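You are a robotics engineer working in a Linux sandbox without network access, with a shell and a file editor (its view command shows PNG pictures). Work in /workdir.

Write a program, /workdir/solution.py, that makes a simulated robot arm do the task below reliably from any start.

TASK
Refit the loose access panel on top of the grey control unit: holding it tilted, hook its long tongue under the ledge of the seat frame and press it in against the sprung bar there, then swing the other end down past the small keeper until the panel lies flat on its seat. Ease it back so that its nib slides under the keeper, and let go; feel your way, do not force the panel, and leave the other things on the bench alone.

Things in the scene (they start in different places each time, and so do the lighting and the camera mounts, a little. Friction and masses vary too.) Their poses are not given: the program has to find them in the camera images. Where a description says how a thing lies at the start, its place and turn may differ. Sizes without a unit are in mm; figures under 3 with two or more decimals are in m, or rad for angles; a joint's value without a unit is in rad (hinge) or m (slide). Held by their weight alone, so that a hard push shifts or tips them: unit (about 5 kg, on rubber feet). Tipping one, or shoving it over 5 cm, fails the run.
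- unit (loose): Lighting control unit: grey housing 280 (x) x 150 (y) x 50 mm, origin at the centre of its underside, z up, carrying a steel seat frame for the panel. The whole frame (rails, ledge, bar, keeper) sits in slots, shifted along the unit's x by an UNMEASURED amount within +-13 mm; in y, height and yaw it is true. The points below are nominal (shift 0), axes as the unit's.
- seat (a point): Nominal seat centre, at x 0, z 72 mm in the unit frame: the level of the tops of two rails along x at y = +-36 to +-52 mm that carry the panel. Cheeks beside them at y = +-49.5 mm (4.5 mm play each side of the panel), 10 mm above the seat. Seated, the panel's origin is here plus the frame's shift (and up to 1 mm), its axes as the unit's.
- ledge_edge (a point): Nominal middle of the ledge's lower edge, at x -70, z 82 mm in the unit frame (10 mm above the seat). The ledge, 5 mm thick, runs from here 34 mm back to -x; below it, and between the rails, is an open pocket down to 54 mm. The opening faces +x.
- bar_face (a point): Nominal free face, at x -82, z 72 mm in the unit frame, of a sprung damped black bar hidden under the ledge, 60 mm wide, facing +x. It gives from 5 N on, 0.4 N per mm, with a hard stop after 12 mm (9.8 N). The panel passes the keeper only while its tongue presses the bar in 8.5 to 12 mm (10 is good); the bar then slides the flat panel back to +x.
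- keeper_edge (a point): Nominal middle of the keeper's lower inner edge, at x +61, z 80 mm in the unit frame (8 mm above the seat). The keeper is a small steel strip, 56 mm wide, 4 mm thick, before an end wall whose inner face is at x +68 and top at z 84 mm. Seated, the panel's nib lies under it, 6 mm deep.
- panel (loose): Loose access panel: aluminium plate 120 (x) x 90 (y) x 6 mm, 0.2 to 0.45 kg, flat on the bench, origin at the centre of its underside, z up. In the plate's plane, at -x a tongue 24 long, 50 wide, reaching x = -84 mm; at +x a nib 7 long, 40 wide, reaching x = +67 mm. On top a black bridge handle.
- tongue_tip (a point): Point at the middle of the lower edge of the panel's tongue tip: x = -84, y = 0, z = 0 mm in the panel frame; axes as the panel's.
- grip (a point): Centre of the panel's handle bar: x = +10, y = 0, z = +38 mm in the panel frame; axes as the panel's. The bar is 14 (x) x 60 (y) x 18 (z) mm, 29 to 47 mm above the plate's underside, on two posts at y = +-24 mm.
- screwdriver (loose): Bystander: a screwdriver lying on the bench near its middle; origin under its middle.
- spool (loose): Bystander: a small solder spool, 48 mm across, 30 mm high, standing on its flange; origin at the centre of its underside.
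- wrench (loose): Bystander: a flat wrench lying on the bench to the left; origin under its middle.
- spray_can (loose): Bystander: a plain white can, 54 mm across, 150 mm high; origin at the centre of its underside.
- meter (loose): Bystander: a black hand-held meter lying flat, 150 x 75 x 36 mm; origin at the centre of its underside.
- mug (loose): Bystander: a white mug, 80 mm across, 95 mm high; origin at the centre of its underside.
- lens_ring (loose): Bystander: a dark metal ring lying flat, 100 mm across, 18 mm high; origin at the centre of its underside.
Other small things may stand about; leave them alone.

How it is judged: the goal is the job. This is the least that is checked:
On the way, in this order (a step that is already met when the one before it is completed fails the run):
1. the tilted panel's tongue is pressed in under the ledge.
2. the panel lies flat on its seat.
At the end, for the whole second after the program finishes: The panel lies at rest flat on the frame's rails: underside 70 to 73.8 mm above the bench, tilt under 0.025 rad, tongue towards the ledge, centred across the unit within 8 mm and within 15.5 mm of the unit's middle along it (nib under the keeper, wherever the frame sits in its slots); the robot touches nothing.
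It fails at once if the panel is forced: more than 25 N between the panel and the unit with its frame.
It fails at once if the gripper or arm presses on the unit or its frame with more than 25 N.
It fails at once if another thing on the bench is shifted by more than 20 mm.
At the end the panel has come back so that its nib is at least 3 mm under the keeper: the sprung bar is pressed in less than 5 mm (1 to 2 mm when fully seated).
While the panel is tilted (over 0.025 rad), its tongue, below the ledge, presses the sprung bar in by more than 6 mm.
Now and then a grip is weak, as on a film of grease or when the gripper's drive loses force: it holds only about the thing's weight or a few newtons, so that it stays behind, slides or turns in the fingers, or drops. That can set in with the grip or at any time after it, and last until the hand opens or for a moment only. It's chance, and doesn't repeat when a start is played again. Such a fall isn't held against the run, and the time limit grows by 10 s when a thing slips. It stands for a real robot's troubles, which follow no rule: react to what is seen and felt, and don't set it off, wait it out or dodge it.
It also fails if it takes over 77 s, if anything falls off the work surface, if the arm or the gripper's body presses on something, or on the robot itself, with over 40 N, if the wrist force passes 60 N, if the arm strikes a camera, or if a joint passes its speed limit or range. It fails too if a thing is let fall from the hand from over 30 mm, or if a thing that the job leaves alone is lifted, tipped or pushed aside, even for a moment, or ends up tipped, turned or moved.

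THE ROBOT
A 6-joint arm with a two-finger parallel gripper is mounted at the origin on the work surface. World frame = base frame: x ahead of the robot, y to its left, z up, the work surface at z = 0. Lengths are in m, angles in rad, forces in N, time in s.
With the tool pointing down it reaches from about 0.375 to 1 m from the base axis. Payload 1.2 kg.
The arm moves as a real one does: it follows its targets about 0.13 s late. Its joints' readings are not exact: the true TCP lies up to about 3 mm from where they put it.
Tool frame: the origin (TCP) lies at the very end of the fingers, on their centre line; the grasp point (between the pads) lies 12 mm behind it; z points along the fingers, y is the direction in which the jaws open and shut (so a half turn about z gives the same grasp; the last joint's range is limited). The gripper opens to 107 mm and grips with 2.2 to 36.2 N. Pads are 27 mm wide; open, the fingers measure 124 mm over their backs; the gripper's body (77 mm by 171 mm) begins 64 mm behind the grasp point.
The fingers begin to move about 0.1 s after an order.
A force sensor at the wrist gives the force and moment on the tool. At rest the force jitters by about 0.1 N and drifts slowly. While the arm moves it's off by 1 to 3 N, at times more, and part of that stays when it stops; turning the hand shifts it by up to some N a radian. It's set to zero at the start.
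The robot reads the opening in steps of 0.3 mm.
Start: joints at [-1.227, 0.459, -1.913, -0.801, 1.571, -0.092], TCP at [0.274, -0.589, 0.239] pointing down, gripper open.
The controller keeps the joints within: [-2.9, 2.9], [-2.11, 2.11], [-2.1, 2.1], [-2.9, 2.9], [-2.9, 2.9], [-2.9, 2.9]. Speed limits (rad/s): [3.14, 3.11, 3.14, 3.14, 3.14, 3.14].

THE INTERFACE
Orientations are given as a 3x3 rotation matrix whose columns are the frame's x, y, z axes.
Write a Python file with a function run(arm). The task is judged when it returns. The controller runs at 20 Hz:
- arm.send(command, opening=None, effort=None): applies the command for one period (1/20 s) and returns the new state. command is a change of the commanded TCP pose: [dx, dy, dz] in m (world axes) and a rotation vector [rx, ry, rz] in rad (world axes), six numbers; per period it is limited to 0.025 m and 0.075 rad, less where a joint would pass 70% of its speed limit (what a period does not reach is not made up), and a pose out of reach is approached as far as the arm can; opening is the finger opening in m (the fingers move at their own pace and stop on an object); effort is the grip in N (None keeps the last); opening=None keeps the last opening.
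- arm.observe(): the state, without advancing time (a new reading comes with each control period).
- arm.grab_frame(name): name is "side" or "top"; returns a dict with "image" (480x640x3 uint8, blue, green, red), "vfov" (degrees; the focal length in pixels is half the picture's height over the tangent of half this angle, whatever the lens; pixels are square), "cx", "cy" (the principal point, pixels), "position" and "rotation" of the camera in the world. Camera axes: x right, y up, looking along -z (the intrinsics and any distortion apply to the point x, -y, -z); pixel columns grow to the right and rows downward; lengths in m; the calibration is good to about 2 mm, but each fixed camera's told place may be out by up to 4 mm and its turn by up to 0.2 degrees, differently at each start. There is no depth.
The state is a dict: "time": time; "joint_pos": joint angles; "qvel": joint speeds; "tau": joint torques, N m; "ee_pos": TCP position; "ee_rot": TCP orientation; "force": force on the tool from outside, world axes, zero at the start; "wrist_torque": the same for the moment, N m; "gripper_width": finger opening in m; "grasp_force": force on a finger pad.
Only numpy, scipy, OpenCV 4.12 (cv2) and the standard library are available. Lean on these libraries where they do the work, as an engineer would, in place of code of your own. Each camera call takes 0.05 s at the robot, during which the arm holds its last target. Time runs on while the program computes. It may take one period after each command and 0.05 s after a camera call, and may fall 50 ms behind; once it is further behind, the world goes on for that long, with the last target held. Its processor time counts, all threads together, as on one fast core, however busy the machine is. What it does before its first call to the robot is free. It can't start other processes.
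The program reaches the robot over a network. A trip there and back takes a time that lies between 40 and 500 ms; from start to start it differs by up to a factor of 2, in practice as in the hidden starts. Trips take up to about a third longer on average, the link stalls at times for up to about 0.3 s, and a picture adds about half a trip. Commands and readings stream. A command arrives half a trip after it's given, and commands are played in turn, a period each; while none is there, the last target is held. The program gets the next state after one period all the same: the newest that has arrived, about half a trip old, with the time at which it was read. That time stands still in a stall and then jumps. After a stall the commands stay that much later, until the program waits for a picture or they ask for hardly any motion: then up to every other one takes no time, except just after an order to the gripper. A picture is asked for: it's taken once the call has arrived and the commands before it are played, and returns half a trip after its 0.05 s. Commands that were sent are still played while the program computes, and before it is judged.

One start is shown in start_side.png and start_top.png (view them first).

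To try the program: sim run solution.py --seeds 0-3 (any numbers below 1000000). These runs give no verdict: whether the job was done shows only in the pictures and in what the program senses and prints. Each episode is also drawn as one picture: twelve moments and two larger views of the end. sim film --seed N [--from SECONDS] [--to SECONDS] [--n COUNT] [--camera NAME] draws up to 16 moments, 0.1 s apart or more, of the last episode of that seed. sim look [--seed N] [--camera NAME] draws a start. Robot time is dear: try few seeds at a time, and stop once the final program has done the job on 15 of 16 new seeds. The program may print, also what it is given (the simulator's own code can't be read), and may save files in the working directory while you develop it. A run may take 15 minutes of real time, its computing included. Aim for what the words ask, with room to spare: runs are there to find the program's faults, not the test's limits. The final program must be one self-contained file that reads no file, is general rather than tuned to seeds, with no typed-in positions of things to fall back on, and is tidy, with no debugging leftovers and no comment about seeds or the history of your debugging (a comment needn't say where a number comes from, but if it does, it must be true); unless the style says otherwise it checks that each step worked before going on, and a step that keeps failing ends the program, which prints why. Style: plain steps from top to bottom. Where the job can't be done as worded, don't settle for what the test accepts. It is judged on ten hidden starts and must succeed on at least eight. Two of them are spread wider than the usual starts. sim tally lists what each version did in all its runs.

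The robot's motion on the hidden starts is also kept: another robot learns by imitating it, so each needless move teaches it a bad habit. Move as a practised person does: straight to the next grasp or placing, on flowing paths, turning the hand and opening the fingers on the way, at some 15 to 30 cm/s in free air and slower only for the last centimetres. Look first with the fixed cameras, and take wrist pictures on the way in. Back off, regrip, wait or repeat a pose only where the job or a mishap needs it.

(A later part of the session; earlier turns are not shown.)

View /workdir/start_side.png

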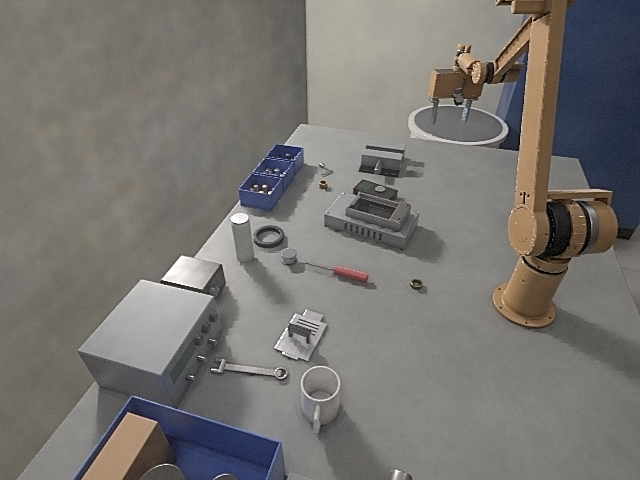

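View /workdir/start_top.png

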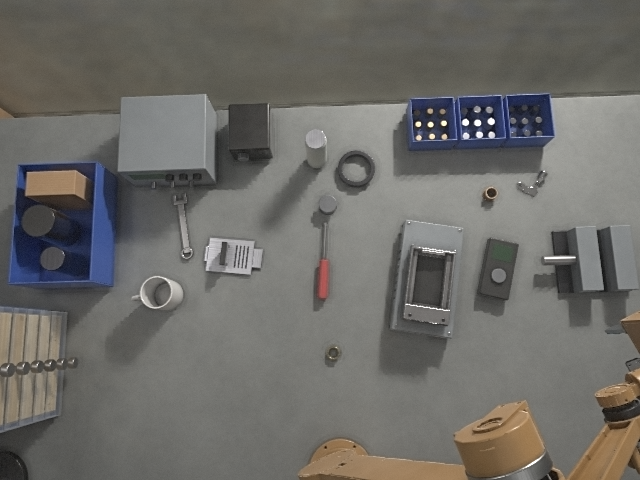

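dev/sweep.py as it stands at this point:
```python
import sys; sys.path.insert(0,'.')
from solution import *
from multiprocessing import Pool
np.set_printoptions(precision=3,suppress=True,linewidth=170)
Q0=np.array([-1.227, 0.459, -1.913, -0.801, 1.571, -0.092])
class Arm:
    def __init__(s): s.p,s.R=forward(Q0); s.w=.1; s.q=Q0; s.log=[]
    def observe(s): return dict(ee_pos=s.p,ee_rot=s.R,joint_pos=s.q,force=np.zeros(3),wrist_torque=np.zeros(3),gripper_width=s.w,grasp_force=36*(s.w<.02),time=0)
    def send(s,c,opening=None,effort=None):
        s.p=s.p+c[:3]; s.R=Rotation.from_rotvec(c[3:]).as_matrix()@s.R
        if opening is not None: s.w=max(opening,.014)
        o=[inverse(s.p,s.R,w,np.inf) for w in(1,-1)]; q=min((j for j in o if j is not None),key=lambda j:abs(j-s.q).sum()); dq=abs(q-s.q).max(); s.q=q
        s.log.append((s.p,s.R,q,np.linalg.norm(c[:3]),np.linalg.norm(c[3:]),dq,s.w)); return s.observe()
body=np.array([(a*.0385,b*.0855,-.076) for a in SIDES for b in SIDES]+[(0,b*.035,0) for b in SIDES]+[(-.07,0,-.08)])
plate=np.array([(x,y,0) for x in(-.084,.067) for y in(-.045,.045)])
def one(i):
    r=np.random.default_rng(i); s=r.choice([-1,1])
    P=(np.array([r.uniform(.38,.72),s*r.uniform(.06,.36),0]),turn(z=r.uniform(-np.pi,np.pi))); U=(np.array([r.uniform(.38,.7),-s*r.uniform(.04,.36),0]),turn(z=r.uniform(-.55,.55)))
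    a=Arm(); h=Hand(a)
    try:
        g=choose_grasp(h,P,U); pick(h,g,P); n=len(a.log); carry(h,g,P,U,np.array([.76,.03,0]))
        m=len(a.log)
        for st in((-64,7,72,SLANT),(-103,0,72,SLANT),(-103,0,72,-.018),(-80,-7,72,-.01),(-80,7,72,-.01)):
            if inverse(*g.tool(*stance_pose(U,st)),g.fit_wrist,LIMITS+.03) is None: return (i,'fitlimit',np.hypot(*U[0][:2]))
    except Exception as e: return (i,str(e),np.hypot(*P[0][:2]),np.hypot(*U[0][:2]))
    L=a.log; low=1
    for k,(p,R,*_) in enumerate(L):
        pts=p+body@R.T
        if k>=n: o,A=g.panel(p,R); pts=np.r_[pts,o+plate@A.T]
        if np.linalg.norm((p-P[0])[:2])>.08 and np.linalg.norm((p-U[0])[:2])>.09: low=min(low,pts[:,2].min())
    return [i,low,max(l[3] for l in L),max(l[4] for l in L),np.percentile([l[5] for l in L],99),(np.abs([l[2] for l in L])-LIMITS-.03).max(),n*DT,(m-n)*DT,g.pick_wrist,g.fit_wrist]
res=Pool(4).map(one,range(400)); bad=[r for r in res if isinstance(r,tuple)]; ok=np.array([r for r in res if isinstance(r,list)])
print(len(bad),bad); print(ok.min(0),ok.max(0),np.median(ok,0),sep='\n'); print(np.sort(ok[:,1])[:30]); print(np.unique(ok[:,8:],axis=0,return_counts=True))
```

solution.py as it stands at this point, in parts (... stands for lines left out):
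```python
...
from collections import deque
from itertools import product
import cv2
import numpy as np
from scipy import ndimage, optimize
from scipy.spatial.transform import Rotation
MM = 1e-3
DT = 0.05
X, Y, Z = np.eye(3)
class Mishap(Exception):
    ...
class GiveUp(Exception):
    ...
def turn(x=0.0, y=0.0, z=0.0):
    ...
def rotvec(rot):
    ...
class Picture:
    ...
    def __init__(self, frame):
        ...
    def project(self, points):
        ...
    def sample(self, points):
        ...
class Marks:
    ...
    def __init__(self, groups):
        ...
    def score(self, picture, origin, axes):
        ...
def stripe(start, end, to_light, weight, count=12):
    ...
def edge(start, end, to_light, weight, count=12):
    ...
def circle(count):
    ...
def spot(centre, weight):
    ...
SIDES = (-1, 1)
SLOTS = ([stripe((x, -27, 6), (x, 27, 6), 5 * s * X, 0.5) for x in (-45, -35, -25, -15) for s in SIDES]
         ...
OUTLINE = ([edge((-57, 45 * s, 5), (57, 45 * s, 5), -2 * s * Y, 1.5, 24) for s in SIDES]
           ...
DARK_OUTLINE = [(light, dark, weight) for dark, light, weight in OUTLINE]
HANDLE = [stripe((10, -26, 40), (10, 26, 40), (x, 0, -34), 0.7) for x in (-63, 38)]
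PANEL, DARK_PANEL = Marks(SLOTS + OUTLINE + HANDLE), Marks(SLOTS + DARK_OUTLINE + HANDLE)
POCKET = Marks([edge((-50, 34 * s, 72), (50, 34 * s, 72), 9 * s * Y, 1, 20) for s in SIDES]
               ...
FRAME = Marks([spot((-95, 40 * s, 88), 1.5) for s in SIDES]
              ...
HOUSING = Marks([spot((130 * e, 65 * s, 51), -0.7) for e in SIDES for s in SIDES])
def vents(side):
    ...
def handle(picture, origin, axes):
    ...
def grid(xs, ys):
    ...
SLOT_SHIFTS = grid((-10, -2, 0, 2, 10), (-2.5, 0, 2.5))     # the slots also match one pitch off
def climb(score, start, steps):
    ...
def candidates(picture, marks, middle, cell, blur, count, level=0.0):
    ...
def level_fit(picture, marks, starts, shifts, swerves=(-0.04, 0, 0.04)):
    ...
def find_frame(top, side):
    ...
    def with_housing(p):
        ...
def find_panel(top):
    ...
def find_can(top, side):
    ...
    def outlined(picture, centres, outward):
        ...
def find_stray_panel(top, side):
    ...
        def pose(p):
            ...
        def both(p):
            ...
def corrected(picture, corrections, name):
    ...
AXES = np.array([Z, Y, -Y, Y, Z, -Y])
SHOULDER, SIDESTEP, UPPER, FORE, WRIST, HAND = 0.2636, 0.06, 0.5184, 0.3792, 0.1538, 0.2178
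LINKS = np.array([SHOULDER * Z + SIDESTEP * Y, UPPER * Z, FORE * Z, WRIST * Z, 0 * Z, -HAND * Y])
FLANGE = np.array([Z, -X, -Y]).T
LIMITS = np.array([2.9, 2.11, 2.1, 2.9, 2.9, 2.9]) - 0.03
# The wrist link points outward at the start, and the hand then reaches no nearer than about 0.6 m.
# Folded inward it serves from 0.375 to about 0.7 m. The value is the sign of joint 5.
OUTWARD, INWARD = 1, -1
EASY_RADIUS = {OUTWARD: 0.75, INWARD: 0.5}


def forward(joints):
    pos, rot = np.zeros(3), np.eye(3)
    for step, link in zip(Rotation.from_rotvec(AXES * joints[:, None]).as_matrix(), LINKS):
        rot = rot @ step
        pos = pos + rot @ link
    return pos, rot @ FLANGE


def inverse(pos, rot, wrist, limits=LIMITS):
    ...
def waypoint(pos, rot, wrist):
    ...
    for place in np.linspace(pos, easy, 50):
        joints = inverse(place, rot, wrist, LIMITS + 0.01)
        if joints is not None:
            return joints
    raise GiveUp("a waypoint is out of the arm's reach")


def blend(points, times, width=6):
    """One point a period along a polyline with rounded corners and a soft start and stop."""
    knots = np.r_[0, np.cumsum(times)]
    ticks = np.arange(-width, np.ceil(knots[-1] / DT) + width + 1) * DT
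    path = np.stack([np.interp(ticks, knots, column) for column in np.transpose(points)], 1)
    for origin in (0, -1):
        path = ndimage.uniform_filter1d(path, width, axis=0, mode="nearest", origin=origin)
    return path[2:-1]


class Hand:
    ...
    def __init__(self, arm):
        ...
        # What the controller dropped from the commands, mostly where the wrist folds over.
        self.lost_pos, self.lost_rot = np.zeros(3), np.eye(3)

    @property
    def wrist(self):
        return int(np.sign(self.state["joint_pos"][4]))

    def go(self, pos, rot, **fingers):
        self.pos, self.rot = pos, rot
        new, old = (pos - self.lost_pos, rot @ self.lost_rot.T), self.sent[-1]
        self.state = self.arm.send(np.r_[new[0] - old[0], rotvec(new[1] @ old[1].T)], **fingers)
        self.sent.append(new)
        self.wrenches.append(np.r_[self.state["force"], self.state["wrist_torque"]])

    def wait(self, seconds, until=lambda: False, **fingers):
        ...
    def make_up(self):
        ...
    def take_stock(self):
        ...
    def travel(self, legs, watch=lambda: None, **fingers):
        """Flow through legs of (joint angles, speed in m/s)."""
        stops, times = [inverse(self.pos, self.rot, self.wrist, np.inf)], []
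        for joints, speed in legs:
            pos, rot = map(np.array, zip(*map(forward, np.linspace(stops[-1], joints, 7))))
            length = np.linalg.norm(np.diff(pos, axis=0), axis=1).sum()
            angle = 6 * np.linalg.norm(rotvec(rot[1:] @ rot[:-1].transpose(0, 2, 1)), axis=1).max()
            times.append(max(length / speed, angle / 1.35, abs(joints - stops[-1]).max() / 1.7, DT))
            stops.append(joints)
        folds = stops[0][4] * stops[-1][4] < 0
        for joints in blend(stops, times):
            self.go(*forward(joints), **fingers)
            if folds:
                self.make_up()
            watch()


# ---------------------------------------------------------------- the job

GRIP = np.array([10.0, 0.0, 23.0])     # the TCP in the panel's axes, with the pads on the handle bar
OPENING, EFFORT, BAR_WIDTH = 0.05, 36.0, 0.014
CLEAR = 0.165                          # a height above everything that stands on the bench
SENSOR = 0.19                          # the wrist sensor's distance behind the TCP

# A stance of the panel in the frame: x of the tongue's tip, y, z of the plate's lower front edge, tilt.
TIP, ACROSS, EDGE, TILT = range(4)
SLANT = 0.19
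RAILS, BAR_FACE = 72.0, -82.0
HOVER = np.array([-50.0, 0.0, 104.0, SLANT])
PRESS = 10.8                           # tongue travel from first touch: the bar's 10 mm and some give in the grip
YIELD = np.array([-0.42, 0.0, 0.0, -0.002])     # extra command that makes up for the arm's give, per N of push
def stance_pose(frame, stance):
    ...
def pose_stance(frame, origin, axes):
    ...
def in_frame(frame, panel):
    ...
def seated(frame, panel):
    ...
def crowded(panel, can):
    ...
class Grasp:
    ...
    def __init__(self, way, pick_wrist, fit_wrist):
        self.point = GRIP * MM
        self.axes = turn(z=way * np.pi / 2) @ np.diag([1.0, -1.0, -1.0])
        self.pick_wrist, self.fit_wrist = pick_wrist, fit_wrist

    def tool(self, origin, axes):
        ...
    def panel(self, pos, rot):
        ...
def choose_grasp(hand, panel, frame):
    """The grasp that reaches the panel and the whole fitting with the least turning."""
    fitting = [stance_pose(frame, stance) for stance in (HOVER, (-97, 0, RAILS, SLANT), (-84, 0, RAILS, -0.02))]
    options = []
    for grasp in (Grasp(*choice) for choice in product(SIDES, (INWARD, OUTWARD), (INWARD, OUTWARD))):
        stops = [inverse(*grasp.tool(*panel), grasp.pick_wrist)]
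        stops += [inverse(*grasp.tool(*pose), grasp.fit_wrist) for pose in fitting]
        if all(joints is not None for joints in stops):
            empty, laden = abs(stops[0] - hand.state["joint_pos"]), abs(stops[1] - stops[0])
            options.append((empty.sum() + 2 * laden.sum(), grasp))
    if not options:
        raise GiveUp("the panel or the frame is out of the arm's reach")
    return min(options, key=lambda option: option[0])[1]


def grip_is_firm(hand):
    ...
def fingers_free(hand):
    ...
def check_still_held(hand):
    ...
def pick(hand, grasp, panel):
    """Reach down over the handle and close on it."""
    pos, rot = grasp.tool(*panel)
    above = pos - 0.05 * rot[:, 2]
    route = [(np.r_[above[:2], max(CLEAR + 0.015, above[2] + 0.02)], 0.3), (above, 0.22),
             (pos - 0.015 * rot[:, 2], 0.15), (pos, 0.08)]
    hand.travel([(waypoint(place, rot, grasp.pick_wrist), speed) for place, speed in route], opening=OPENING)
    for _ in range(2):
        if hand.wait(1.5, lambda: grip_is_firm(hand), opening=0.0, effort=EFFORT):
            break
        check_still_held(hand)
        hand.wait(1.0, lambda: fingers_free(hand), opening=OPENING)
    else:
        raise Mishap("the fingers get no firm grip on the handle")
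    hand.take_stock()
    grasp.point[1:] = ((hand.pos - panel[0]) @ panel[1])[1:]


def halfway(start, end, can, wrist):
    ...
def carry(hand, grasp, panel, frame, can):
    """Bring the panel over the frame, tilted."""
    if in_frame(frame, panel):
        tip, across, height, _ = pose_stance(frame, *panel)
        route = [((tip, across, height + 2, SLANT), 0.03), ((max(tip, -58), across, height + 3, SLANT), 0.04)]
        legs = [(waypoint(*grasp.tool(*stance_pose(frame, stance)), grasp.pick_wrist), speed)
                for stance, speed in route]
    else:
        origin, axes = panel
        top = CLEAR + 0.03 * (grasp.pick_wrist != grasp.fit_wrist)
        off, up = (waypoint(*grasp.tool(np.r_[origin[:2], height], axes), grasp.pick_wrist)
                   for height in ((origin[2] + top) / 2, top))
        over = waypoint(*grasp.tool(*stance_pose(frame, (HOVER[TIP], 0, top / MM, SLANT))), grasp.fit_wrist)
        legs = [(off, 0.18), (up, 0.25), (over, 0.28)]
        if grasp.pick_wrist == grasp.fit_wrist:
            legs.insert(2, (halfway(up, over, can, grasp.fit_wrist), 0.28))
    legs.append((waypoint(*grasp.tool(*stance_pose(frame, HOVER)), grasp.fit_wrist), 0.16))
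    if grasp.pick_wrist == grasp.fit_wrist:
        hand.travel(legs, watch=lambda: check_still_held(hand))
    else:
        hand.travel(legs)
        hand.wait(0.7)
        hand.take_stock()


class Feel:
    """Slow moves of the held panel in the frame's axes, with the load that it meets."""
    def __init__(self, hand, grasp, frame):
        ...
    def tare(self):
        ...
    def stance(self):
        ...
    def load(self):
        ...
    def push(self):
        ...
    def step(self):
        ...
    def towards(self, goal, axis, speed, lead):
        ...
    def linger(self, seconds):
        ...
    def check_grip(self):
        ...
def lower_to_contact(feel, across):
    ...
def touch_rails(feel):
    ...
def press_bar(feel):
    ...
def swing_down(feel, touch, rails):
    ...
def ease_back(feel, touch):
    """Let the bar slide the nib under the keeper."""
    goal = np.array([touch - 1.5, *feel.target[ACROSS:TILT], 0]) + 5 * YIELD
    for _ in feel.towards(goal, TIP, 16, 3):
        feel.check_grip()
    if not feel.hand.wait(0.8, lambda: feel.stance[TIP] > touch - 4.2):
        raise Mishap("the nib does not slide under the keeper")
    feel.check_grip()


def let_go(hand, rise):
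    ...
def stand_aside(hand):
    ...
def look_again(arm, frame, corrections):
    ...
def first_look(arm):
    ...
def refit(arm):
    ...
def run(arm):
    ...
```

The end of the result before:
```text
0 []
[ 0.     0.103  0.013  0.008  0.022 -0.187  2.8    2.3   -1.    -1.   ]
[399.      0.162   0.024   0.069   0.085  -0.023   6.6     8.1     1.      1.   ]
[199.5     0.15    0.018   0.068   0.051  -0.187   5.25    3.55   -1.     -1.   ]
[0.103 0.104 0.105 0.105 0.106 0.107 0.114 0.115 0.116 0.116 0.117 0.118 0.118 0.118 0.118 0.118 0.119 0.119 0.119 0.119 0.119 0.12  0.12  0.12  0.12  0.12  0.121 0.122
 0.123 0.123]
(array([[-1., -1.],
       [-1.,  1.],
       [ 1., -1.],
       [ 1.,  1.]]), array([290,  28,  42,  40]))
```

```bash
cd /workdir; python3 - <<'E'
s=open('dev/sweep.py').read()
s=s.replace("    a=Arm();","""    while True:
        C=np.array([r.uniform(.66,.82),r.uniform(-.18,.18),0])
        if np.linalg.norm(C-P[0])>.14 and np.linalg.norm(np.maximum(abs((C-U[0])@U[1])[:2]-[.14,.075],0))>.035: break
    a=Arm();""").replace("np.array([.76,.03,0]))","C)")
s=s.replace("        if np.linalg.norm((p-P[0])[:2])>.08 and np.linalg.norm((p-U[0])[:2])>.09: low=min(low,pts[:,2].min())","        d=np.hypot(np.maximum(np.linalg.norm((pts-C)[:,:2],axis=1)-.027,0),np.maximum(pts[:,2]-.15,0)).min()\n        if d<low: low=d; at=k-n")
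s=s.replace("g.pick_wrist,g.fit_wrist]","g.pick_wrist,g.fit_wrist,at,np.linalg.norm(C-P[0]),np.linalg.norm(C-U[0])]").replace("print(np.sort(ok[:,1])[:30]); print(np.unique(ok[:,8:],axis=0,return_counts=True))","print(ok[np.argsort(ok[:,1])[:14]])").replace("range(400)","range(800)")
s=s.replace("for a in SIDES for b in SIDES]","for a in (-1,0,1) for b in (-1,-.5,0,.5,1)]").replace("for x in(-.084,.067) for y in(-.045,.045)]","for x in(-.06,-.03,0,.03,.06) for y in(-.045,0,.045)]+[(-.084,.025,0),(-.084,-.025,0),(.067,0,0)]")
open('dev/sweep.py','w').write(s)
E
python3 dev/sweep.py | sed 's/np.float64//g'
```

```text
0 []
[  0.      0.      0.013   0.006   0.021  -0.187   2.8     2.25   -1.     -1.    -59.      0.14    0.113]
[799.      0.298   0.024   0.069   0.085  -0.023   6.65    8.1     1.      1.    143.      0.593   0.614]
[399.5     0.061   0.018   0.068   0.05   -0.187   5.3     3.55   -1.     -1.     32.      0.31    0.301]
[[ 65.      0.      0.017   0.068   0.045  -0.187   5.3     7.25   -1.      1.     89.      0.149   0.297]
 [ 78.      0.      0.021   0.068   0.046  -0.026   5.7     3.5    -1.     -1.    -37.      0.187   0.329]
 [437.      0.      0.02    0.068   0.051  -0.089   5.95    3.55   -1.     -1.    -40.      0.254   0.322]
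 [410.      0.      0.016   0.068   0.043  -0.187   3.2     7.95    1.     -1.    105.      0.418   0.274]
 [676.      0.      0.019   0.069   0.05   -0.187   5.05    6.4    -1.      1.     83.      0.244   0.157]
 [458.      0.      0.019   0.068   0.049  -0.187   4.95    6.25   -1.      1.     83.      0.318   0.141]
 [159.      0.      0.02    0.068   0.044  -0.187   5.55    6.8    -1.      1.     35.      0.194   0.251]
 [359.      0.      0.02    0.068   0.054  -0.187   4.7     6.15   -1.      1.     79.      0.324   0.215]
 [338.      0.      0.016   0.068   0.035  -0.147   4.8     7.8     1.     -1.     96.      0.384   0.17 ]
 [658.      0.      0.022   0.069   0.049  -0.187   4.75    6.65   -1.      1.     88.      0.508   0.205]
 [181.      0.      0.017   0.068   0.035  -0.174   6.5     8.1    -1.      1.     49.      0.288   0.179]
 [797.      0.      0.021   0.068   0.055  -0.187   5.85    6.05   -1.      1.     38.      0.3     0.341]
 [575.      0.      0.023   0.069   0.052  -0.187   5.25    6.25   -1.      1.     34.      0.228   0.405]
 [585.      0.      0.018   0.068   0.048  -0.187   3.5     6.15    1.     -1.     76.      0.274   0.264]]
```

```bash
cd /workdir; python3 - <<'E'
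exec(open('/workdir/dev/ed.py').read())
rep('''def blend(''','''def arch(start, end, outline, speed):
    """Legs from start to end in joint space, with the shoulder raised where the outline would dip below CLEAR."""
    legs = []
    for joints in np.linspace(start, end, 9)[1:-1]:
        pos, rot = forward(joints)
        joints[1] -= max(0.0, CLEAR + 0.015 - (pos + outline @ rot.T)[:, 2].min()) / np.hypot(*pos[:2])
        legs.append((joints, speed))
    return legs + [(end, speed)]


def blend(''')
rep('''CLEAR = 0.165                          # a height above everything that stands on the bench
''','')
rep('''EASY_RADIUS = {OUTWARD: 0.75, INWARD: 0.5}
''','''EASY_RADIUS = {OUTWARD: 0.75, INWARD: 0.5}
CLEAR = 0.165                          # a height above everything that stands on the bench
# Outermost corners in the tool's axes: of the gripper's body and fingers, and of these with the panel.
BARE = np.array([*product((-65, 40), (-86, 86), (-76,)), *product((-14, 14), (-35, 35), (0,))]) * MM
LADEN = np.r_[BARE, np.array([*product((-45, 45), (-94, 94), (23,))]) * MM]
''')
rep('''    def go(self, pos''','''    @property
    def joints(self):
        return inverse(self.pos, self.rot, self.wrist, np.inf)

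    def go(self, pos''')
rep("stops, times = [inverse(self.pos, self.rot, self.wrist, np.inf)], []","stops, times = [self.joints], []")
rep('''    route = [(np.r_[above[:2], max(CLEAR + 0.015, above[2] + 0.02)], 0.3), (above, 0.22),
             (pos - 0.015 * rot[:, 2], 0.15), (pos, 0.08)]
    hand.travel([(waypoint(place, rot, grasp.pick_wrist), speed) for place, speed in route], opening=OPENING)
''','''    entry = waypoint(np.r_[above[:2], max(CLEAR + 0.015, above[2] + 0.02)], rot, grasp.pick_wrist)
    descent = [(waypoint(place, rot, grasp.pick_wrist), speed)
               for place, speed in ((above, 0.22), (pos - 0.015 * rot[:, 2], 0.15), (pos, 0.08))]
    hand.travel(arch(hand.joints, entry, BARE, 0.3) + descent, opening=OPENING)
''')
a=s.index("        top = CLEAR + 0.03"); b=s.index("    legs.append((waypoint(*grasp.tool(*stance_pose(frame, HOVER")
rep(s[a:b],'''        off, up = (waypoint(*grasp.tool(np.r_[origin[:2], height], axes), grasp.pick_wrist)
                   for height in ((origin[2] + CLEAR) / 2, CLEAR))
        over = waypoint(*grasp.tool(*stance_pose(frame, (HOVER[TIP], 0, CLEAR / MM, SLANT))), grasp.fit_wrist)
        legs = [(off, 0.18), (up, 0.25)]
        if folds:
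            legs += arch(up, over, LADEN, 0.28)
        else:
            legs += [(halfway(up, over, can, grasp.fit_wrist), 0.28), (over, 0.28)]
''')
rep('''    if in_frame(frame, panel):
        tip, across, height, _ = pose_stance(frame, *panel)
        route''','''    folds = grasp.pick_wrist != grasp.fit_wrist
    if in_frame(frame, panel) and not folds:
        tip, across, height, _ = pose_stance(frame, *panel)
        route''')
rep('''    if grasp.pick_wrist == grasp.fit_wrist:
        hand.travel(legs, watch=lambda: check_still_held(hand))
    else:
        hand.travel(legs)
        hand.wait(0.7)
        hand.take_stock()
''','''    if folds:
        hand.travel(legs)
        hand.wait(0.7)
        hand.take_stock()
    else:
        hand.travel(legs, watch=lambda: check_still_held(hand))
''')
rep("    if in_frame(frame, panel) and not folds:","    if in_frame(frame, panel):")
rep('''    for grasp in (Grasp(*choice) for choice in product(SIDES, (INWARD, OUTWARD), (INWARD, OUTWARD))):
''','''    for way, pick_wrist, fit_wrist in product(SIDES, (INWARD, OUTWARD), (INWARD, OUTWARD)):
        if pick_wrist != fit_wrist and in_frame(frame, panel):
            continue
        grasp = Grasp(way, pick_wrist, fit_wrist)
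''')
E
python3 dev/sweep.py | sed 's/np.float64//g'
```

```text
0 []
[  0.      0.011   0.014   0.006   0.023  -0.187   2.8     2.25   -1.     -1.    -69.      0.14    0.113]
[799.      0.298   0.016   0.068   0.085  -0.023   6.8     7.55    1.      1.    132.      0.593   0.614]
[399.5     0.064   0.015   0.068   0.053  -0.187   5.45    3.55   -1.     -1.     32.5     0.31    0.301]
[[755.      0.011   0.015   0.059   0.036  -0.187   3.5     3.15    1.      1.     39.      0.289   0.119]
 [  8.      0.011   0.015   0.067   0.062  -0.178   4.65    3.45    1.      1.     43.      0.204   0.122]
 [340.      0.013   0.015   0.031   0.05   -0.056   2.95    3.65    1.      1.     51.      0.341   0.193]
 [446.      0.013   0.015   0.067   0.055  -0.075   3.35    3.75    1.      1.     50.      0.323   0.128]
 [143.      0.013   0.015   0.055   0.033  -0.187   4.85    3.7     1.      1.     34.      0.232   0.313]
 [233.      0.014   0.015   0.068   0.042  -0.187   5.85    3.05   -1.     -1.      9.      0.144   0.478]
 [656.      0.015   0.015   0.064   0.045  -0.133   3.25    3.4     1.      1.     24.      0.154   0.315]
 [275.      0.015   0.015   0.067   0.065  -0.055   3.7     3.8     1.      1.     23.      0.152   0.222]
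 [769.      0.015   0.015   0.067   0.085  -0.171   6.      3.2    -1.     -1.      9.      0.145   0.298]
 [689.      0.015   0.015   0.067   0.063  -0.085   3.5     3.9     1.      1.     25.      0.164   0.268]
 [280.      0.016   0.015   0.067   0.074  -0.048   3.1     3.75    1.      1.     30.      0.228   0.242]
 [687.      0.016   0.015   0.049   0.026  -0.158   4.55    3.35    1.      1.     28.      0.183   0.279]
 [668.      0.016   0.015   0.067   0.06   -0.04    4.95    4.1     1.      1.     29.      0.211   0.294]
 [293.      0.016   0.015   0.047   0.034  -0.056   3.5     3.6     1.      1.     29.      0.211   0.281]]
```

```bash
cd /workdir; python3 - <<'E'
exec(open('/workdir/dev/ed.py').read())
rep('''        self.point = GRIP * MM
''','''        self.point, self.width = GRIP * MM, BAR_WIDTH
''')
rep('''    grasp.point[1:] = ((hand.pos - panel[0]) @ panel[1])[1:]
''','''    grasp.point[1:] = ((hand.pos - panel[0]) @ panel[1])[1:]
    grasp.width = hand.state["gripper_width"]
''')
rep('''        raise Mishap("the nib does not slide under the keeper")
    feel.check_grip()
''','''        raise Mishap("the nib does not slide under the keeper")
    if feel.hand.state["gripper_width"] > feel.grasp.width + 0.45 * MM:
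        raise Mishap("the panel has turned in the fingers")
''')
E
sed -n '/^# -* the arm/,$p' solution.py; awk 'length>120' solution.py
cat solution.py dev/wrap.py > dev/t.py; (cat solution.py dev/wrap.py; echo "
_cg=choose_grasp
def choose_grasp(*a):
    global product
    old=product; product=lambda s,a,b: old(s,a,(1,))
    try: return _cg(*a)
    finally: product=old") > dev/f2.py; sim run dev/t.py --seeds 161; sim run dev/f2.py --seeds 103,152
```

```text
# ---------------------------------------------------------------- the arm

AXES = np.array([Z, Y, -Y, Y, Z, -Y])
SHOULDER, SIDESTEP, UPPER, FORE, WRIST, HAND = 0.2636, 0.06, 0.5184, 0.3792, 0.1538, 0.2178
LINKS = np.array([SHOULDER * Z + SIDESTEP * Y, UPPER * Z, FORE * Z, WRIST * Z, 0 * Z, -HAND * Y])
FLANGE = np.array([Z, -X, -Y]).T
LIMITS = np.array([2.9, 2.11, 2.1, 2.9, 2.9, 2.9]) - 0.03
# The wrist link points outward at the start, and the hand then reaches no nearer than about 0.6 m.
# Folded inward it serves from 0.375 to about 0.7 m. The value is the sign of joint 5.
OUTWARD, INWARD = 1, -1
EASY_RADIUS = {OUTWARD: 0.75, INWARD: 0.5}
CLEAR = 0.165                          # a height above everything that stands on the bench
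# Outermost corners in the tool's axes: of the gripper's body and fingers, and of these with the panel.
BARE = np.array([*product((-65, 40), (-86, 86), (-76,)), *product((-14, 14), (-35, 35), (0,))]) * MM
LADEN = np.r_[BARE, np.array([*product((-45, 45), (-94, 94), (23,))]) * MM]


def forward(joints):
    pos, rot = np.zeros(3), np.eye(3)
    for step, link in zip(Rotation.from_rotvec(AXES * joints[:, None]).as_matrix(), LINKS):
        rot = rot @ step
        pos = pos + rot @ link
    return pos, rot @ FLANGE


def inverse(pos, rot, wrist, limits=LIMITS):
    """Joint angles for a TCP pose with the wrist outward or inward; None if out of reach."""
    centre = pos - HAND * rot[:, 2]
    base = np.arctan2(centre[1], centre[0]) - np.arcsin(SIDESTEP / np.hypot(*centre[:2]))
    centre, pointing = centre @ turn(z=base), rot[:, 2] @ turn(z=base)
    pitch = np.arctan2(-wrist * pointing[2], wrist * pointing[0]) % (2 * np.pi)
    out, up = centre[0] - WRIST * np.sin(pitch), centre[2] - SHOULDER - WRIST * np.cos(pitch)
    cosine = (out ** 2 + up ** 2 - UPPER ** 2 - FORE ** 2) / (2 * UPPER * FORE)
    if abs(cosine) > 0.97:
        return None
    elbow = np.arccos(cosine)
    lean = np.arctan2(out, up) - np.arctan2(FORE * np.sin(elbow), UPPER + FORE * cosine)
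    joints = np.array([base, lean, -elbow, pitch - lean - elbow, wrist * np.arccos(-pointing[1]), 0])
    rest = forward(joints)[1].T @ rot
    joints[5] = np.arctan2(rest[1, 0], rest[0, 0])
    return joints if np.all(abs(joints) < limits) else None


def waypoint(pos, rot, wrist):
    """Joint angles for a pose in free air, drawn along the radius into reach if need be."""
    easy = np.r_[pos[:2] * EASY_RADIUS[wrist] / np.hypot(*pos[:2]), pos[2]]
    for place in np.linspace(pos, easy, 50):
        joints = inverse(place, rot, wrist, LIMITS + 0.01)
        if joints is not None:
            return joints
    raise GiveUp("a waypoint is out of the arm's reach")


def arch(start, end, outline, speed):
    """Legs from start to end in joint space, with the shoulder raised where the outline would dip below CLEAR."""
    legs = []
    for joints in np.linspace(start, end, 9)[1:-1]:
        pos, rot = forward(joints)
        joints[1] -= max(0.0, CLEAR + 0.015 - (pos + outline @ rot.T)[:, 2].min()) / np.hypot(*pos[:2])
        legs.append((joints, speed))
    return legs + [(end, speed)]


def blend(points, times, width=6):
    """One point a period along a polyline with rounded corners and a soft start and stop."""
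    knots = np.r_[0, np.cumsum(times)]
    ticks = np.arange(-width, np.ceil(knots[-1] / DT) + width + 1) * DT
    path = np.stack([np.interp(ticks, knots, column) for column in np.transpose(points)], 1)
    for origin in (0, -1):
        path = ndimage.uniform_filter1d(path, width, axis=0, mode="nearest", origin=origin)
    return path[2:-1]


class Hand:
    """Absolute TCP targets on top of the controller's relative commands."""

    def __init__(self, arm):
        self.arm = arm
        self.state = arm.observe()
        self.pos, self.rot = self.state["ee_pos"], self.state["ee_rot"]
        self.sent = deque([(self.pos, self.rot)] * 20, 20)
        self.wrenches = deque(maxlen=12)
        # What the controller dropped from the commands, mostly where the wrist folds over.
        self.lost_pos, self.lost_rot = np.zeros(3), np.eye(3)

    @property
    def wrist(self):
        return int(np.sign(self.state["joint_pos"][4]))

    @property
    def joints(self):
        return inverse(self.pos, self.rot, self.wrist, np.inf)

    def go(self, pos, rot, **fingers):
        self.pos, self.rot = pos, rot
        new, old = (pos - self.lost_pos, rot @ self.lost_rot.T), self.sent[-1]
        self.state = self.arm.send(np.r_[new[0] - old[0], rotvec(new[1] @ old[1].T)], **fingers)
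        self.sent.append(new)
        self.wrenches.append(np.r_[self.state["force"], self.state["wrist_torque"]])

    def wait(self, seconds, until=lambda: False, **fingers):
        """Hold the target until the condition is met; False if it was not in time."""
        for _ in range(round(seconds / DT)):
            self.go(self.pos, self.rot, **fingers)
            if until():
                return True
        return False

    def make_up(self):
        """Steer out the sideways and angular gap between the moving hand and the path it was sent."""
        pos, rot = map(np.array, zip(*self.sent))
        gaps = np.c_[self.state["ee_pos"] - pos - self.lost_pos,
                     0.2 * rotvec((rot @ self.lost_rot).transpose(0, 2, 1) @ self.state["ee_rot"])]
        starts, steps = gaps[:-1], np.diff(gaps, axis=0)
        gaps = starts + steps * np.clip(-(starts * steps).sum(1) / ((steps ** 2).sum(1) + 1e-12), 0, 1)[:, None]
        gap = 0.25 * gaps[np.linalg.norm(gaps, axis=1).argmin()]
        self.lost_pos = self.lost_pos + gap[:3] * (1, 1, 0)
        self.lost_rot = self.lost_rot @ Rotation.from_rotvec(gap[3:] / 0.2).as_matrix()

    def take_stock(self):
        """At rest: take the measured pose as the target."""
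        self.pos, self.rot = self.state["ee_pos"], self.state["ee_rot"]
        self.lost_pos, self.lost_rot = self.pos - self.sent[-1][0], self.sent[-1][1].T @ self.rot

    def travel(self, legs, watch=lambda: None, **fingers):
        """Flow through legs of (joint angles, speed in m/s)."""
        stops, times = [self.joints], []
        for joints, speed in legs:
            pos, rot = map(np.array, zip(*map(forward, np.linspace(stops[-1], joints, 7))))
            length = np.linalg.norm(np.diff(pos, axis=0), axis=1).sum()
            angle = 6 * np.linalg.norm(rotvec(rot[1:] @ rot[:-1].transpose(0, 2, 1)), axis=1).max()
            times.append(max(length / speed, angle / 1.35, abs(joints - stops[-1]).max() / 1.7, DT))
            stops.append(joints)
        folds = stops[0][4] * stops[-1][4] < 0
        for joints in blend(stops, times):
            self.go(*forward(joints), **fingers)
            if folds:
                self.make_up()
            watch()


# ---------------------------------------------------------------- the job

GRIP = np.array([10.0, 0.0, 23.0])     # the TCP in the panel's axes, with the pads on the handle bar
OPENING, EFFORT, BAR_WIDTH = 0.05, 36.0, 0.014
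SENSOR = 0.19                          # the wrist sensor's distance behind the TCP

# A stance of the panel in the frame: x of the tongue's tip, y, z of the plate's lower front edge, tilt.
TIP, ACROSS, EDGE, TILT = range(4)
SLANT = 0.19
RAILS, BAR_FACE = 72.0, -82.0
HOVER = np.array([-50.0, 0.0, 104.0, SLANT])
PRESS = 10.8                           # tongue travel from first touch: the bar's 10 mm and some give in the grip
YIELD = np.array([-0.42, 0.0, 0.0, -0.002])     # extra command that makes up for the arm's give, per N of push


def stance_pose(frame, stance):
    """World pose of the panel at a stance."""
    tip, across, height, tilt = stance
    origin = np.array([tip + 84 * np.cos(tilt) + 6 * np.sin(tilt), across, height + 60 * np.sin(tilt)])
    return frame[0] + frame[1] @ origin * MM, frame[1] @ turn(y=-tilt)


def pose_stance(frame, origin, axes):
    origin, axes = (origin - frame[0]) @ frame[1] / MM, frame[1].T @ axes
    return np.array([(origin + axes @ (-84, 0, 6))[0], origin[1], (origin + axes @ (-60, 0, 0))[2],
                     np.arcsin(axes[2, 0])])


def in_frame(frame, panel):
    """Whether the panel lies along the frame between its cheeks."""
    tip, across, height, _ = pose_stance(frame, *panel)
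    return panel[1][:, 0] @ frame[1][:, 0] > np.cos(0.15) and abs(across) < 12 and -100 < tip < -30 and height > 60


def seated(frame, panel):
    tip, across, height, tilt = pose_stance(frame, *panel)
    return in_frame(frame, panel) and abs(tip + 84) < 4 and abs(tilt) < 0.045 and abs(height - RAILS) < 4


def crowded(panel, can):
    """Whether the gripper's body would meet the can when the fingers are on the handle."""
    beyond = abs(((can - panel[0]) @ panel[1] / MM - GRIP)[:2]) - (171 / 2, 77 / 2)
    return panel[0][2] < 55 * MM and np.linalg.norm(np.maximum(beyond, 0)) < 54 / 2


class Grasp:
    """The hand's pose on the panel, jaws across the handle bar, and the wrist's fold at the panel and at the frame."""

    def __init__(self, way, pick_wrist, fit_wrist):
        self.point, self.width = GRIP * MM, BAR_WIDTH
        self.axes = turn(z=way * np.pi / 2) @ np.diag([1.0, -1.0, -1.0])
        self.pick_wrist, self.fit_wrist = pick_wrist, fit_wrist

    def tool(self, origin, axes):
        return origin + axes @ self.point, axes @ self.axes

    def panel(self, pos, rot):
        axes = rot @ self.axes.T
        return pos - axes @ self.point, axes


def choose_grasp(hand, panel, frame):
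    """The grasp that reaches the panel and the whole fitting with the least turning."""
    fitting = [stance_pose(frame, stance) for stance in (HOVER, (-97, 0, RAILS, SLANT), (-84, 0, RAILS, -0.02))]
    options = []
    for way, pick_wrist, fit_wrist in product(SIDES, (INWARD, OUTWARD), (INWARD, OUTWARD)):
        if pick_wrist != fit_wrist and in_frame(frame, panel):
            continue
        grasp = Grasp(way, pick_wrist, fit_wrist)
        stops = [inverse(*grasp.tool(*panel), grasp.pick_wrist)]
        stops += [inverse(*grasp.tool(*pose), grasp.fit_wrist) for pose in fitting]
        if all(joints is not None for joints in stops):
            empty, laden = abs(stops[0] - hand.state["joint_pos"]), abs(stops[1] - stops[0])
            options.append((empty.sum() + 2 * laden.sum(), grasp))
    if not options:
        raise GiveUp("the panel or the frame is out of the arm's reach")
    return min(options, key=lambda option: option[0])[1]


def grip_is_firm(hand):
    return hand.state["grasp_force"] > 0.6 * EFFORT and abs(hand.state["gripper_width"] - BAR_WIDTH) < 1.5 * MM


def fingers_free(hand):
    return hand.state["gripper_width"] > BAR_WIDTH + 10 * MM and hand.state["grasp_force"] < 0.5


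def check_still_held(hand):
    if hand.state["gripper_width"] < BAR_WIDTH - 5 * MM:
        raise Mishap("the panel slipped out of the fingers")


def pick(hand, grasp, panel):
    """Reach down over the handle and close on it."""
    pos, rot = grasp.tool(*panel)
    above = pos - 0.05 * rot[:, 2]
    entry = waypoint(np.r_[above[:2], max(CLEAR + 0.015, above[2] + 0.02)], rot, grasp.pick_wrist)
    descent = [(waypoint(place, rot, grasp.pick_wrist), speed)
               for place, speed in ((above, 0.22), (pos - 0.015 * rot[:, 2], 0.15), (pos, 0.08))]
    hand.travel(arch(hand.joints, entry, BARE, 0.3) + descent, opening=OPENING)
    for _ in range(2):
        if hand.wait(1.5, lambda: grip_is_firm(hand), opening=0.0, effort=EFFORT):
            break
        check_still_held(hand)
        hand.wait(1.0, lambda: fingers_free(hand), opening=OPENING)
    else:
        raise Mishap("the fingers get no firm grip on the handle")
    hand.take_stock()
    grasp.point[1:] = ((hand.pos - panel[0]) @ panel[1])[1:]
    grasp.width = hand.state["gripper_width"]


def halfway(start, end, can, wrist):
    """Joint angles midway along a straight carry, kept so far off the can that a dropped panel can be regrasped."""
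    place = (forward(start)[0] + forward(end)[0]) / 2
    away = (place - can) * (1, 1, 0)
    place += away * max(0.0, 0.18 / np.linalg.norm(away) - 1)
    return waypoint(place, forward((start + end) / 2)[1], wrist)


def carry(hand, grasp, panel, frame, can):
    """Bring the panel over the frame, tilted."""
    folds = grasp.pick_wrist != grasp.fit_wrist
    if in_frame(frame, panel):
        tip, across, height, _ = pose_stance(frame, *panel)
        route = [((tip, across, height + 2, SLANT), 0.03), ((max(tip, -58), across, height + 3, SLANT), 0.04)]
        legs = [(waypoint(*grasp.tool(*stance_pose(frame, stance)), grasp.pick_wrist), speed)
                for stance, speed in route]
    else:
        origin, axes = panel
        off, up = (waypoint(*grasp.tool(np.r_[origin[:2], height], axes), grasp.pick_wrist)
                   for height in ((origin[2] + CLEAR) / 2, CLEAR))
        over = waypoint(*grasp.tool(*stance_pose(frame, (HOVER[TIP], 0, CLEAR / MM, SLANT))), grasp.fit_wrist)
        legs = [(off, 0.18), (up, 0.25)]
        if folds:
            legs += arch(up, over, LADEN, 0.28)
        else:
            legs += [(halfway(up, over, can, grasp.fit_wrist), 0.28), (over, 0.28)]
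    legs.append((waypoint(*grasp.tool(*stance_pose(frame, HOVER)), grasp.fit_wrist), 0.16))
    if folds:
        hand.travel(legs)
        hand.wait(0.7)
        hand.take_stock()
    else:
        hand.travel(legs, watch=lambda: check_still_held(hand))


class Feel:
    """Slow moves of the held panel in the frame's axes, with the load that it meets."""

    def __init__(self, hand, grasp, frame):
        self.hand, self.grasp, self.frame = hand, grasp, frame
        self.target = pose_stance(frame, *grasp.panel(hand.pos, hand.rot))
        self.tare()

    def tare(self):
        """Take the readings of a moment ago as no load."""
        self.zero = np.median(list(self.hand.wrenches)[:-3], axis=0)

    @property
    def stance(self):
        return pose_stance(self.frame, *self.grasp.panel(self.hand.state["ee_pos"], self.hand.state["ee_rot"]))

    @property
    def load(self):
        """Force and moment in the frame's axes."""
        return (self.hand.wrenches[-1] - self.zero).reshape(2, 3) @ self.frame[1]

    @property
    def push(self):
        """The force along the frame, taken from the moment, which is the steadier reading."""
        return -self.load[1, 1] / (SENSOR + 0.04)

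    def step(self):
        self.hand.go(*self.grasp.tool(*stance_pose(self.frame, self.target)))
        check_still_held(self.hand)

    def towards(self, goal, axis, speed, lead):
        """Move the target in a line to goal, yielding after each period.

        Along the axis it moves at speed and stays within lead of the measured stance, which bounds
        the force on meeting something however late the readings are.
        """
        way, start = np.asarray(goal) - self.target, self.target.copy()
        length, done, stuck = max(abs(way[axis]), 1e-9), 0.0, 0
        while done < length:
            room = lead - (self.target - self.stance)[axis] * np.sign(way[axis])
            advance = np.clip(min(speed * DT, room / 2), 0, length - done)
            stuck = stuck + 1 if advance < 0.1 * speed * DT else 0
            if stuck > 1.5 / DT:
                raise Mishap("the panel is stuck")
            done = min(length, done + advance + 1e-9)
            self.target = start + way * done / length
            self.step()
            yield

    def linger(self, seconds):
        for _ in range(round(seconds / DT)):
            self.step()
            yield

    def check_grip(self):
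        if not grip_is_firm(self.hand):
            raise Mishap("the grip has gone weak")


def lower_to_contact(feel, across):
    """Lower the tilted panel until it touches; returns the height of its front edge there."""
    for tip, height, speed in ((-52, 96, 40), (-53.5, 90, 26), (-55, 85, 16), (-62, RAILS - 9, 9)):
        if feel.target[EDGE] > height:
            for _ in feel.towards((tip, across, height, SLANT), EDGE, speed, 0.45 * speed):
                feel.tare()
                if feel.load[0, 2] > (4 if speed > 10 else 2.5):
                    return feel.stance[EDGE]
    raise Mishap("the panel did not meet the rails")


def touch_rails(feel):
    """Rest the plate's front edge on the rails, stepping off a cheek if it lands on one; returns their height."""
    across = 0.0
    for _ in range(3):
        height = lower_to_contact(feel, across)
        feel.target[EDGE] = height + 2
        if height < RAILS + 5:
            return height
        force, moment = max((feel.load for _ in feel.linger(0.4)), key=lambda load: load[0, 2])
        arm = (moment[0] - (SENSOR + 0.04) * force[1]) / max(force[2], 1.0) / MM
        if abs(arm) < 15 or height > RAILS + 15:
            break
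        feel.check_grip()
        across -= 5 * np.sign(arm)
        for _ in feel.towards((feel.target[TIP], across, height + 2, SLANT), ACROSS, 15, 6):
            pass
        for _ in feel.linger(0.2):
            pass
    raise Mishap("the panel does not come down between the cheeks")


def press_bar(feel):
    """Slide the tongue under the ledge and press the bar in; returns the tip's x at first touch."""
    for _ in feel.towards(np.r_[BAR_FACE - 19, feel.target[1:]], TIP, 20, 6.5):
        feel.check_grip()
        if feel.push > 2.5 and feel.load[0, 0] > 1.5 and feel.stance[TIP] < -63:
            break
    else:
        raise Mishap("the tongue did not meet the bar")
    touch = feel.stance[TIP]
    for _ in feel.towards(np.r_[touch - PRESS + 9 * YIELD[TIP], feel.target[1:]], TIP, 20, 7):
        feel.check_grip()
        if feel.push > 13:
            raise Mishap("the tongue is blocked")
    return touch


def swing_down(feel, touch, rails):
    """Swing the nib past the keeper, keeping the bar pressed, until the panel lies on the rails."""
    trim, waited = 0.0, 0
    flat = 9 * YIELD[TILT]
    while feel.target[TILT] > flat:
        tip, _, _, tilt = feel.stance
        short = tip - (touch - PRESS)
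        if feel.target[TILT] < SLANT - 0.04:
            trim = np.clip(trim - 0.06 * short, -2.5, 2.5)
        at_keeper = feel.target[TILT] < 0.12
        rate = 0 if at_keeper and short > 1.5 else np.clip((0.06 - (tilt - feel.target[TILT])) / 2, 0, 0.2 * DT)
        waited = waited + 1 if rate < 0.02 * DT else 0
        feel.target[TIP] = touch - PRESS + 9 * YIELD[TIP] + trim
        feel.target[TILT] = max(flat, feel.target[TILT] - rate)
        feel.target[EDGE] = min(rails + 5, feel.target[EDGE] + np.clip(0.05 * (feel.load[0, 2] - 4), 0, 0.25))
        feel.step()
        feel.check_grip()
        if waited > 1.5 / DT or feel.push > 14 or (tilt > 0.04 and feel.load[0, 2] > 9):
            raise Mishap("the nib does not pass the keeper")
    for _ in feel.towards((*feel.target[:EDGE], rails - 4, flat), EDGE, 5, 2):
        if feel.load[0, 2] > 5:
            break
    _, _, height, tilt = feel.stance
    if feel.load[0, 2] < 5 or not -2.5 < height - rails < 4.5 or tilt > 0.03:
        raise Mishap("the panel does not lie flat on the rails")
    feel.target[EDGE] = height - 0.5


def ease_back(feel, touch):
    """Let the bar slide the nib under the keeper."""
    goal = np.array([touch - 1.5, *feel.target[ACROSS:TILT], 0]) + 5 * YIELD
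    for _ in feel.towards(goal, TIP, 16, 3):
        feel.check_grip()
    if not feel.hand.wait(0.8, lambda: feel.stance[TIP] > touch - 4.2):
        raise Mishap("the nib does not slide under the keeper")
    if feel.hand.state["gripper_width"] > feel.grasp.width + 0.45 * MM:
        raise Mishap("the panel has turned in the fingers")


def let_go(hand, rise):
    """Open the fingers; returns the legs that lift them off the handle."""
    if not hand.wait(1.5, lambda: fingers_free(hand), opening=OPENING):
        raise GiveUp("the fingers do not open")
    off = hand.pos - 0.025 * hand.rot[:, 2]
    return [(waypoint(off, hand.rot, hand.wrist), 0.12), (waypoint(off + rise * Z, hand.rot, hand.wrist), 0.22)]


def stand_aside(hand):
    """Let go and swing the arm out of the cameras' view of the place where the hand was."""
    legs = let_go(hand, max(0.01, CLEAR - hand.pos[2]))
    aside = legs[-1][0].copy()
    aside[0] = max(aside[0] - 0.85, -1.3)
    hand.travel(legs + [(aside, 0.3)])


def look_again(arm, frame, corrections):
    """The panel's pose after a mishap."""
    top, side = (corrected(Picture(arm.grab_frame(name)), corrections, name) for name in ("top", "side"))
    origin, axes = find_stray_panel(top, side)
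    roll, pitch, yaw = Rotation.from_matrix(axes).as_euler("xyz")
    if in_frame(frame, (origin, axes)) and abs(roll) < 0.07:    # it rests on both rails
        axes = turn(0, pitch, yaw)
    return origin, axes


def first_look(arm):
    """Poses of the frame and the panel, the can's place, and the cameras' corrections."""
    top, side = Picture(arm.grab_frame("top")), Picture(arm.grab_frame("side"))
    frame, corrections = find_frame(top, side)
    top, side = corrected(top, corrections, "top"), corrected(side, corrections, "side")
    return frame, find_panel(top), find_can(top, side), corrections


def refit(arm):
    hand = Hand(arm)
    frame, panel, can, corrections = first_look(arm)
    for _ in range(4):
        try:
            grasp = choose_grasp(hand, panel, frame)
            pick(hand, grasp, panel)
            carry(hand, grasp, panel, frame, can)
            feel = Feel(hand, grasp, frame)
            rails = touch_rails(feel)
            touch = press_bar(feel)
            swing_down(feel, touch, rails)
            ease_back(feel, touch)
            hand.travel(let_go(hand, 0.04))
            return
        except Mishap as mishap:
            print(f"{hand.state['time']:.1f} s: {mishap}; looking again")
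        stand_aside(hand)
        panel = look_again(arm, frame, corrections)
        if seated(frame, panel):
            return
        if crowded(panel, can):
            raise GiveUp("the panel fell too near the can for the gripper to get at it")
    raise GiveUp("four tries did not seat the panel")


def run(arm):
    cv2.setNumThreads(0)
    try:
        refit(arm)
        print("The panel is seated.")
    except GiveUp as reason:
        print(f"Stopped: {reason}.")
seed 161: ran (20.38 s, 0.31 s of it while the program computed)
  peaks (forces smoothed over 0.04 s; joint_speed as a share of its limit): {'wrist_N': 11.34, 'joint_speed': 0.4}
  printed:
    The panel is seated.
    U[ 0.562 -0.303] P[0.487 0.118] yaw -1.33 gap[ 2. -1.] can[0.773 0.085] | w-1,-1 | pt[ 0.1 23.9] | lower=71.5 | press=-85.1 | swing[-96.252  -0.303  72.336  -0.007] push 10.5 | ease_[-89.01   -0.411  72.247  -0.004] push 6.6
    log 487118
seed 161 drawn, picture: /workdir/pics/film_39_161.png
1 run
seed 103: ran (1.96 s, 0.26 s of it while the program computed)
  peaks (forces smoothed over 0.04 s; joint_speed as a share of its limit): {'wrist_N': 0.02, 'joint_speed': 0.0}
  printed:
    Stopped: the panel or the frame is out of the arm's reach.
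    U[ 0.605 -0.236] P[0.441 0.301] yaw 1.56 gap[-4. -4.] can[0.741 0.099]
    log 441301
seed 152: ran (1.94 s, 0.28 s of it while the program computed)
  peaks (forces smoothed over 0.04 s; joint_speed as a share of its limit): {'wrist_N': 0.02, 'joint_speed': 0.0}
  printed:
    Stopped: the panel or the frame is out of the arm's reach.
    U[ 0.635 -0.124] P[0.493 0.252] yaw -0.28 gap[ 8. -1.] can[0.801 0.089]
    log 493252
2 run
```

```bash
cd /workdir; python3 - <<'E'
exec(open('/workdir/dev/ed.py').read())
a=s.index("    across = 0.0\n    for _ in range(3):"); b=s.index('    raise Mishap("the panel does not come down between')
rep(s[a:b],'''    across = 0.0
    for _ in range(5):
        height = lower_to_contact(feel, across)
        feel.target[EDGE] = height + 2
        if height < RAILS + 5:
            return height
        loads = sorted((feel.load for _ in feel.linger(0.4)), key=lambda load: load[0, 2])
        force, moment = np.mean(loads[-3:], axis=0)
        if force[2] < 2.5:      # only a graze, or the sensor's noise
            continue
        contact_y = (moment[0] - LEVER * force[1]) / force[2] / MM
        if abs(contact_y) < 15 or height > RAILS + 15 or abs(across) >= 10:
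            break
        across -= 5 * np.sign(contact_y)
        for _ in feel.towards((feel.target[TIP], across, height + 2, SLANT), ACROSS, 15, 6):
            feel.check_grip()
        feel.hand.wait(0.2)
''')
rep("SENSOR = 0.19                          # the wrist sensor's distance behind the TCP","LEVER = 0.23                           # from the wrist sensor down to the panel's front end")
rep("(SENSOR + 0.04)","LEVER")
rep("# a height above everything that stands on the bench","# a height that clears the tallest bystander, the can")
rep("AXES = np.array([Z, Y,","# Joint axes and link lengths, fitted to the arm's joint and TCP readings.\nAXES = np.array([Z, Y,")
rep('''    for tip, height, speed in ((-52, 96, 40)''','''    for tip, height, speed in ((-52, 96, 40)''')
rep('''        if feel.target[TILT] < SLANT - 0.04:
            trim''','''        # Hold the measured press steady, stay above the keeper while it is short, and rise if the rails rub.
        if feel.target[TILT] < SLANT - 0.04:
            trim''')
E
(cat solution.py dev/wrap.py; echo "
_fl=first_look
def first_look(a):
    f,p,k,c=_fl(a); return (f[0]-f[1][:,1]*0.009,f[1]),p,k,c") > dev/f3.py; sim run dev/f3.py --seeds 16; sim run solution.py --seeds 500-507
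```

```text
seed 16: ran (39.38 s, 1.51 s of it while the program computed)
  peaks (forces smoothed over 0.04 s; joint_speed as a share of its limit): {'wrist_N': 14.23, 'joint_speed': 0.25}
  printed:
    8.4 s: the panel slipped out of the fingers; looking again
    16.5 s: the panel slipped out of the fingers; looking again
    The panel is seated.
    U[ 0.576 -0.151] P[0.439 0.281] yaw -0.09 gap[ 6. -1.] can[0.725 0.071] | w-1,-1 | pt[ 0.2 24. ] | stray[0.443 0.281 0.   ] [ 0.   0.  -0.1] st[-258.37  416.96    0.      0.  ] | w-1,-1 | pt[-0.1 23. ] | stray[0.447 0.281 0.   ] [ 0.    0.   -0.11] st[-254.63  417.13    0.      0.  ] | w-1,-1 | pt[-0.  22.9] | lower=81.3 | lower=71.6 | press=-84.2 | swing[-95.264   6.47   72.281  -0.004] push 10.6 | ease_[-88.397   6.498  72.479  -0.007] push 4.3
    log 439281
seed 16 drawn, picture: /workdir/pics/film_42_16.png
1 run
seed 500: ran (21.16 s, 0.28 s of it while the program computed)
  peaks (forces smoothed over 0.04 s; joint_speed as a share of its limit): {'wrist_N': 12.91, 'joint_speed': 0.3}
  printed:
    The panel is seated.
seed 501: ran (21.11 s, 0.29 s of it while the program computed)
  peaks (forces smoothed over 0.04 s; joint_speed as a share of its limit): {'wrist_N': 13.17, 'joint_speed': 0.53}
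  printed:
    The panel is seated.
seed 502: ran (22.31 s, 0.28 s of it while the program computed)
  peaks (forces smoothed over 0.04 s; joint_speed as a share of its limit): {'wrist_N': 12.02, 'joint_speed': 0.33}
  printed:
    The panel is seated.
seed 503: ran (20.93 s, 0.3 s of it while the program computed)
  peaks (forces smoothed over 0.04 s; joint_speed as a share of its limit): {'wrist_N': 10.69, 'joint_speed': 0.39}
  printed:
    The panel is seated.
seed 504: ran (21.89 s, 0.31 s of it while the program computed)
  peaks (forces smoothed over 0.04 s; joint_speed as a share of its limit): {'wrist_N': 11.48, 'joint_speed': 0.37}
  printed:
    The panel is seated.
seed 505: ran (23.0 s, 0.25 s of it while the program computed)
  peaks (forces smoothed over 0.04 s; joint_speed as a share of its limit): {'wrist_N': 11.13, 'joint_speed': 0.28}
  printed:
    The panel is seated.
seed 506: ran (21.78 s, 0.26 s of it while the program computed)
  peaks (forces smoothed over 0.04 s; joint_speed as a share of its limit): {'wrist_N': 11.6, 'joint_speed': 0.33}
  printed:
    The panel is seated.
seed 507: ran (21.56 s, 0.26 s of it while the program computed)
  peaks (forces smoothed over 0.04 s; joint_speed as a share of its limit): {'wrist_N': 13.4, 'joint_speed': 0.27}
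  printed:
    The panel is seated.
seed 500 drawn, picture: /workdir/pics/film_50_500.png
seed 501 drawn, picture: /workdir/pics/film_50_501.png
seed 502 drawn, picture: /workdir/pics/film_50_502.png
seed 503 drawn, picture: /workdir/pics/film_50_503.png
seed 504 drawn, picture: /workdir/pics/film_50_504.png
seed 505 drawn, picture: /workdir/pics/film_50_505.png
seed 506 drawn, picture: /workdir/pics/film_50_506.png
seed 507 drawn, picture: /workdir/pics/film_50_507.png
8 run
```

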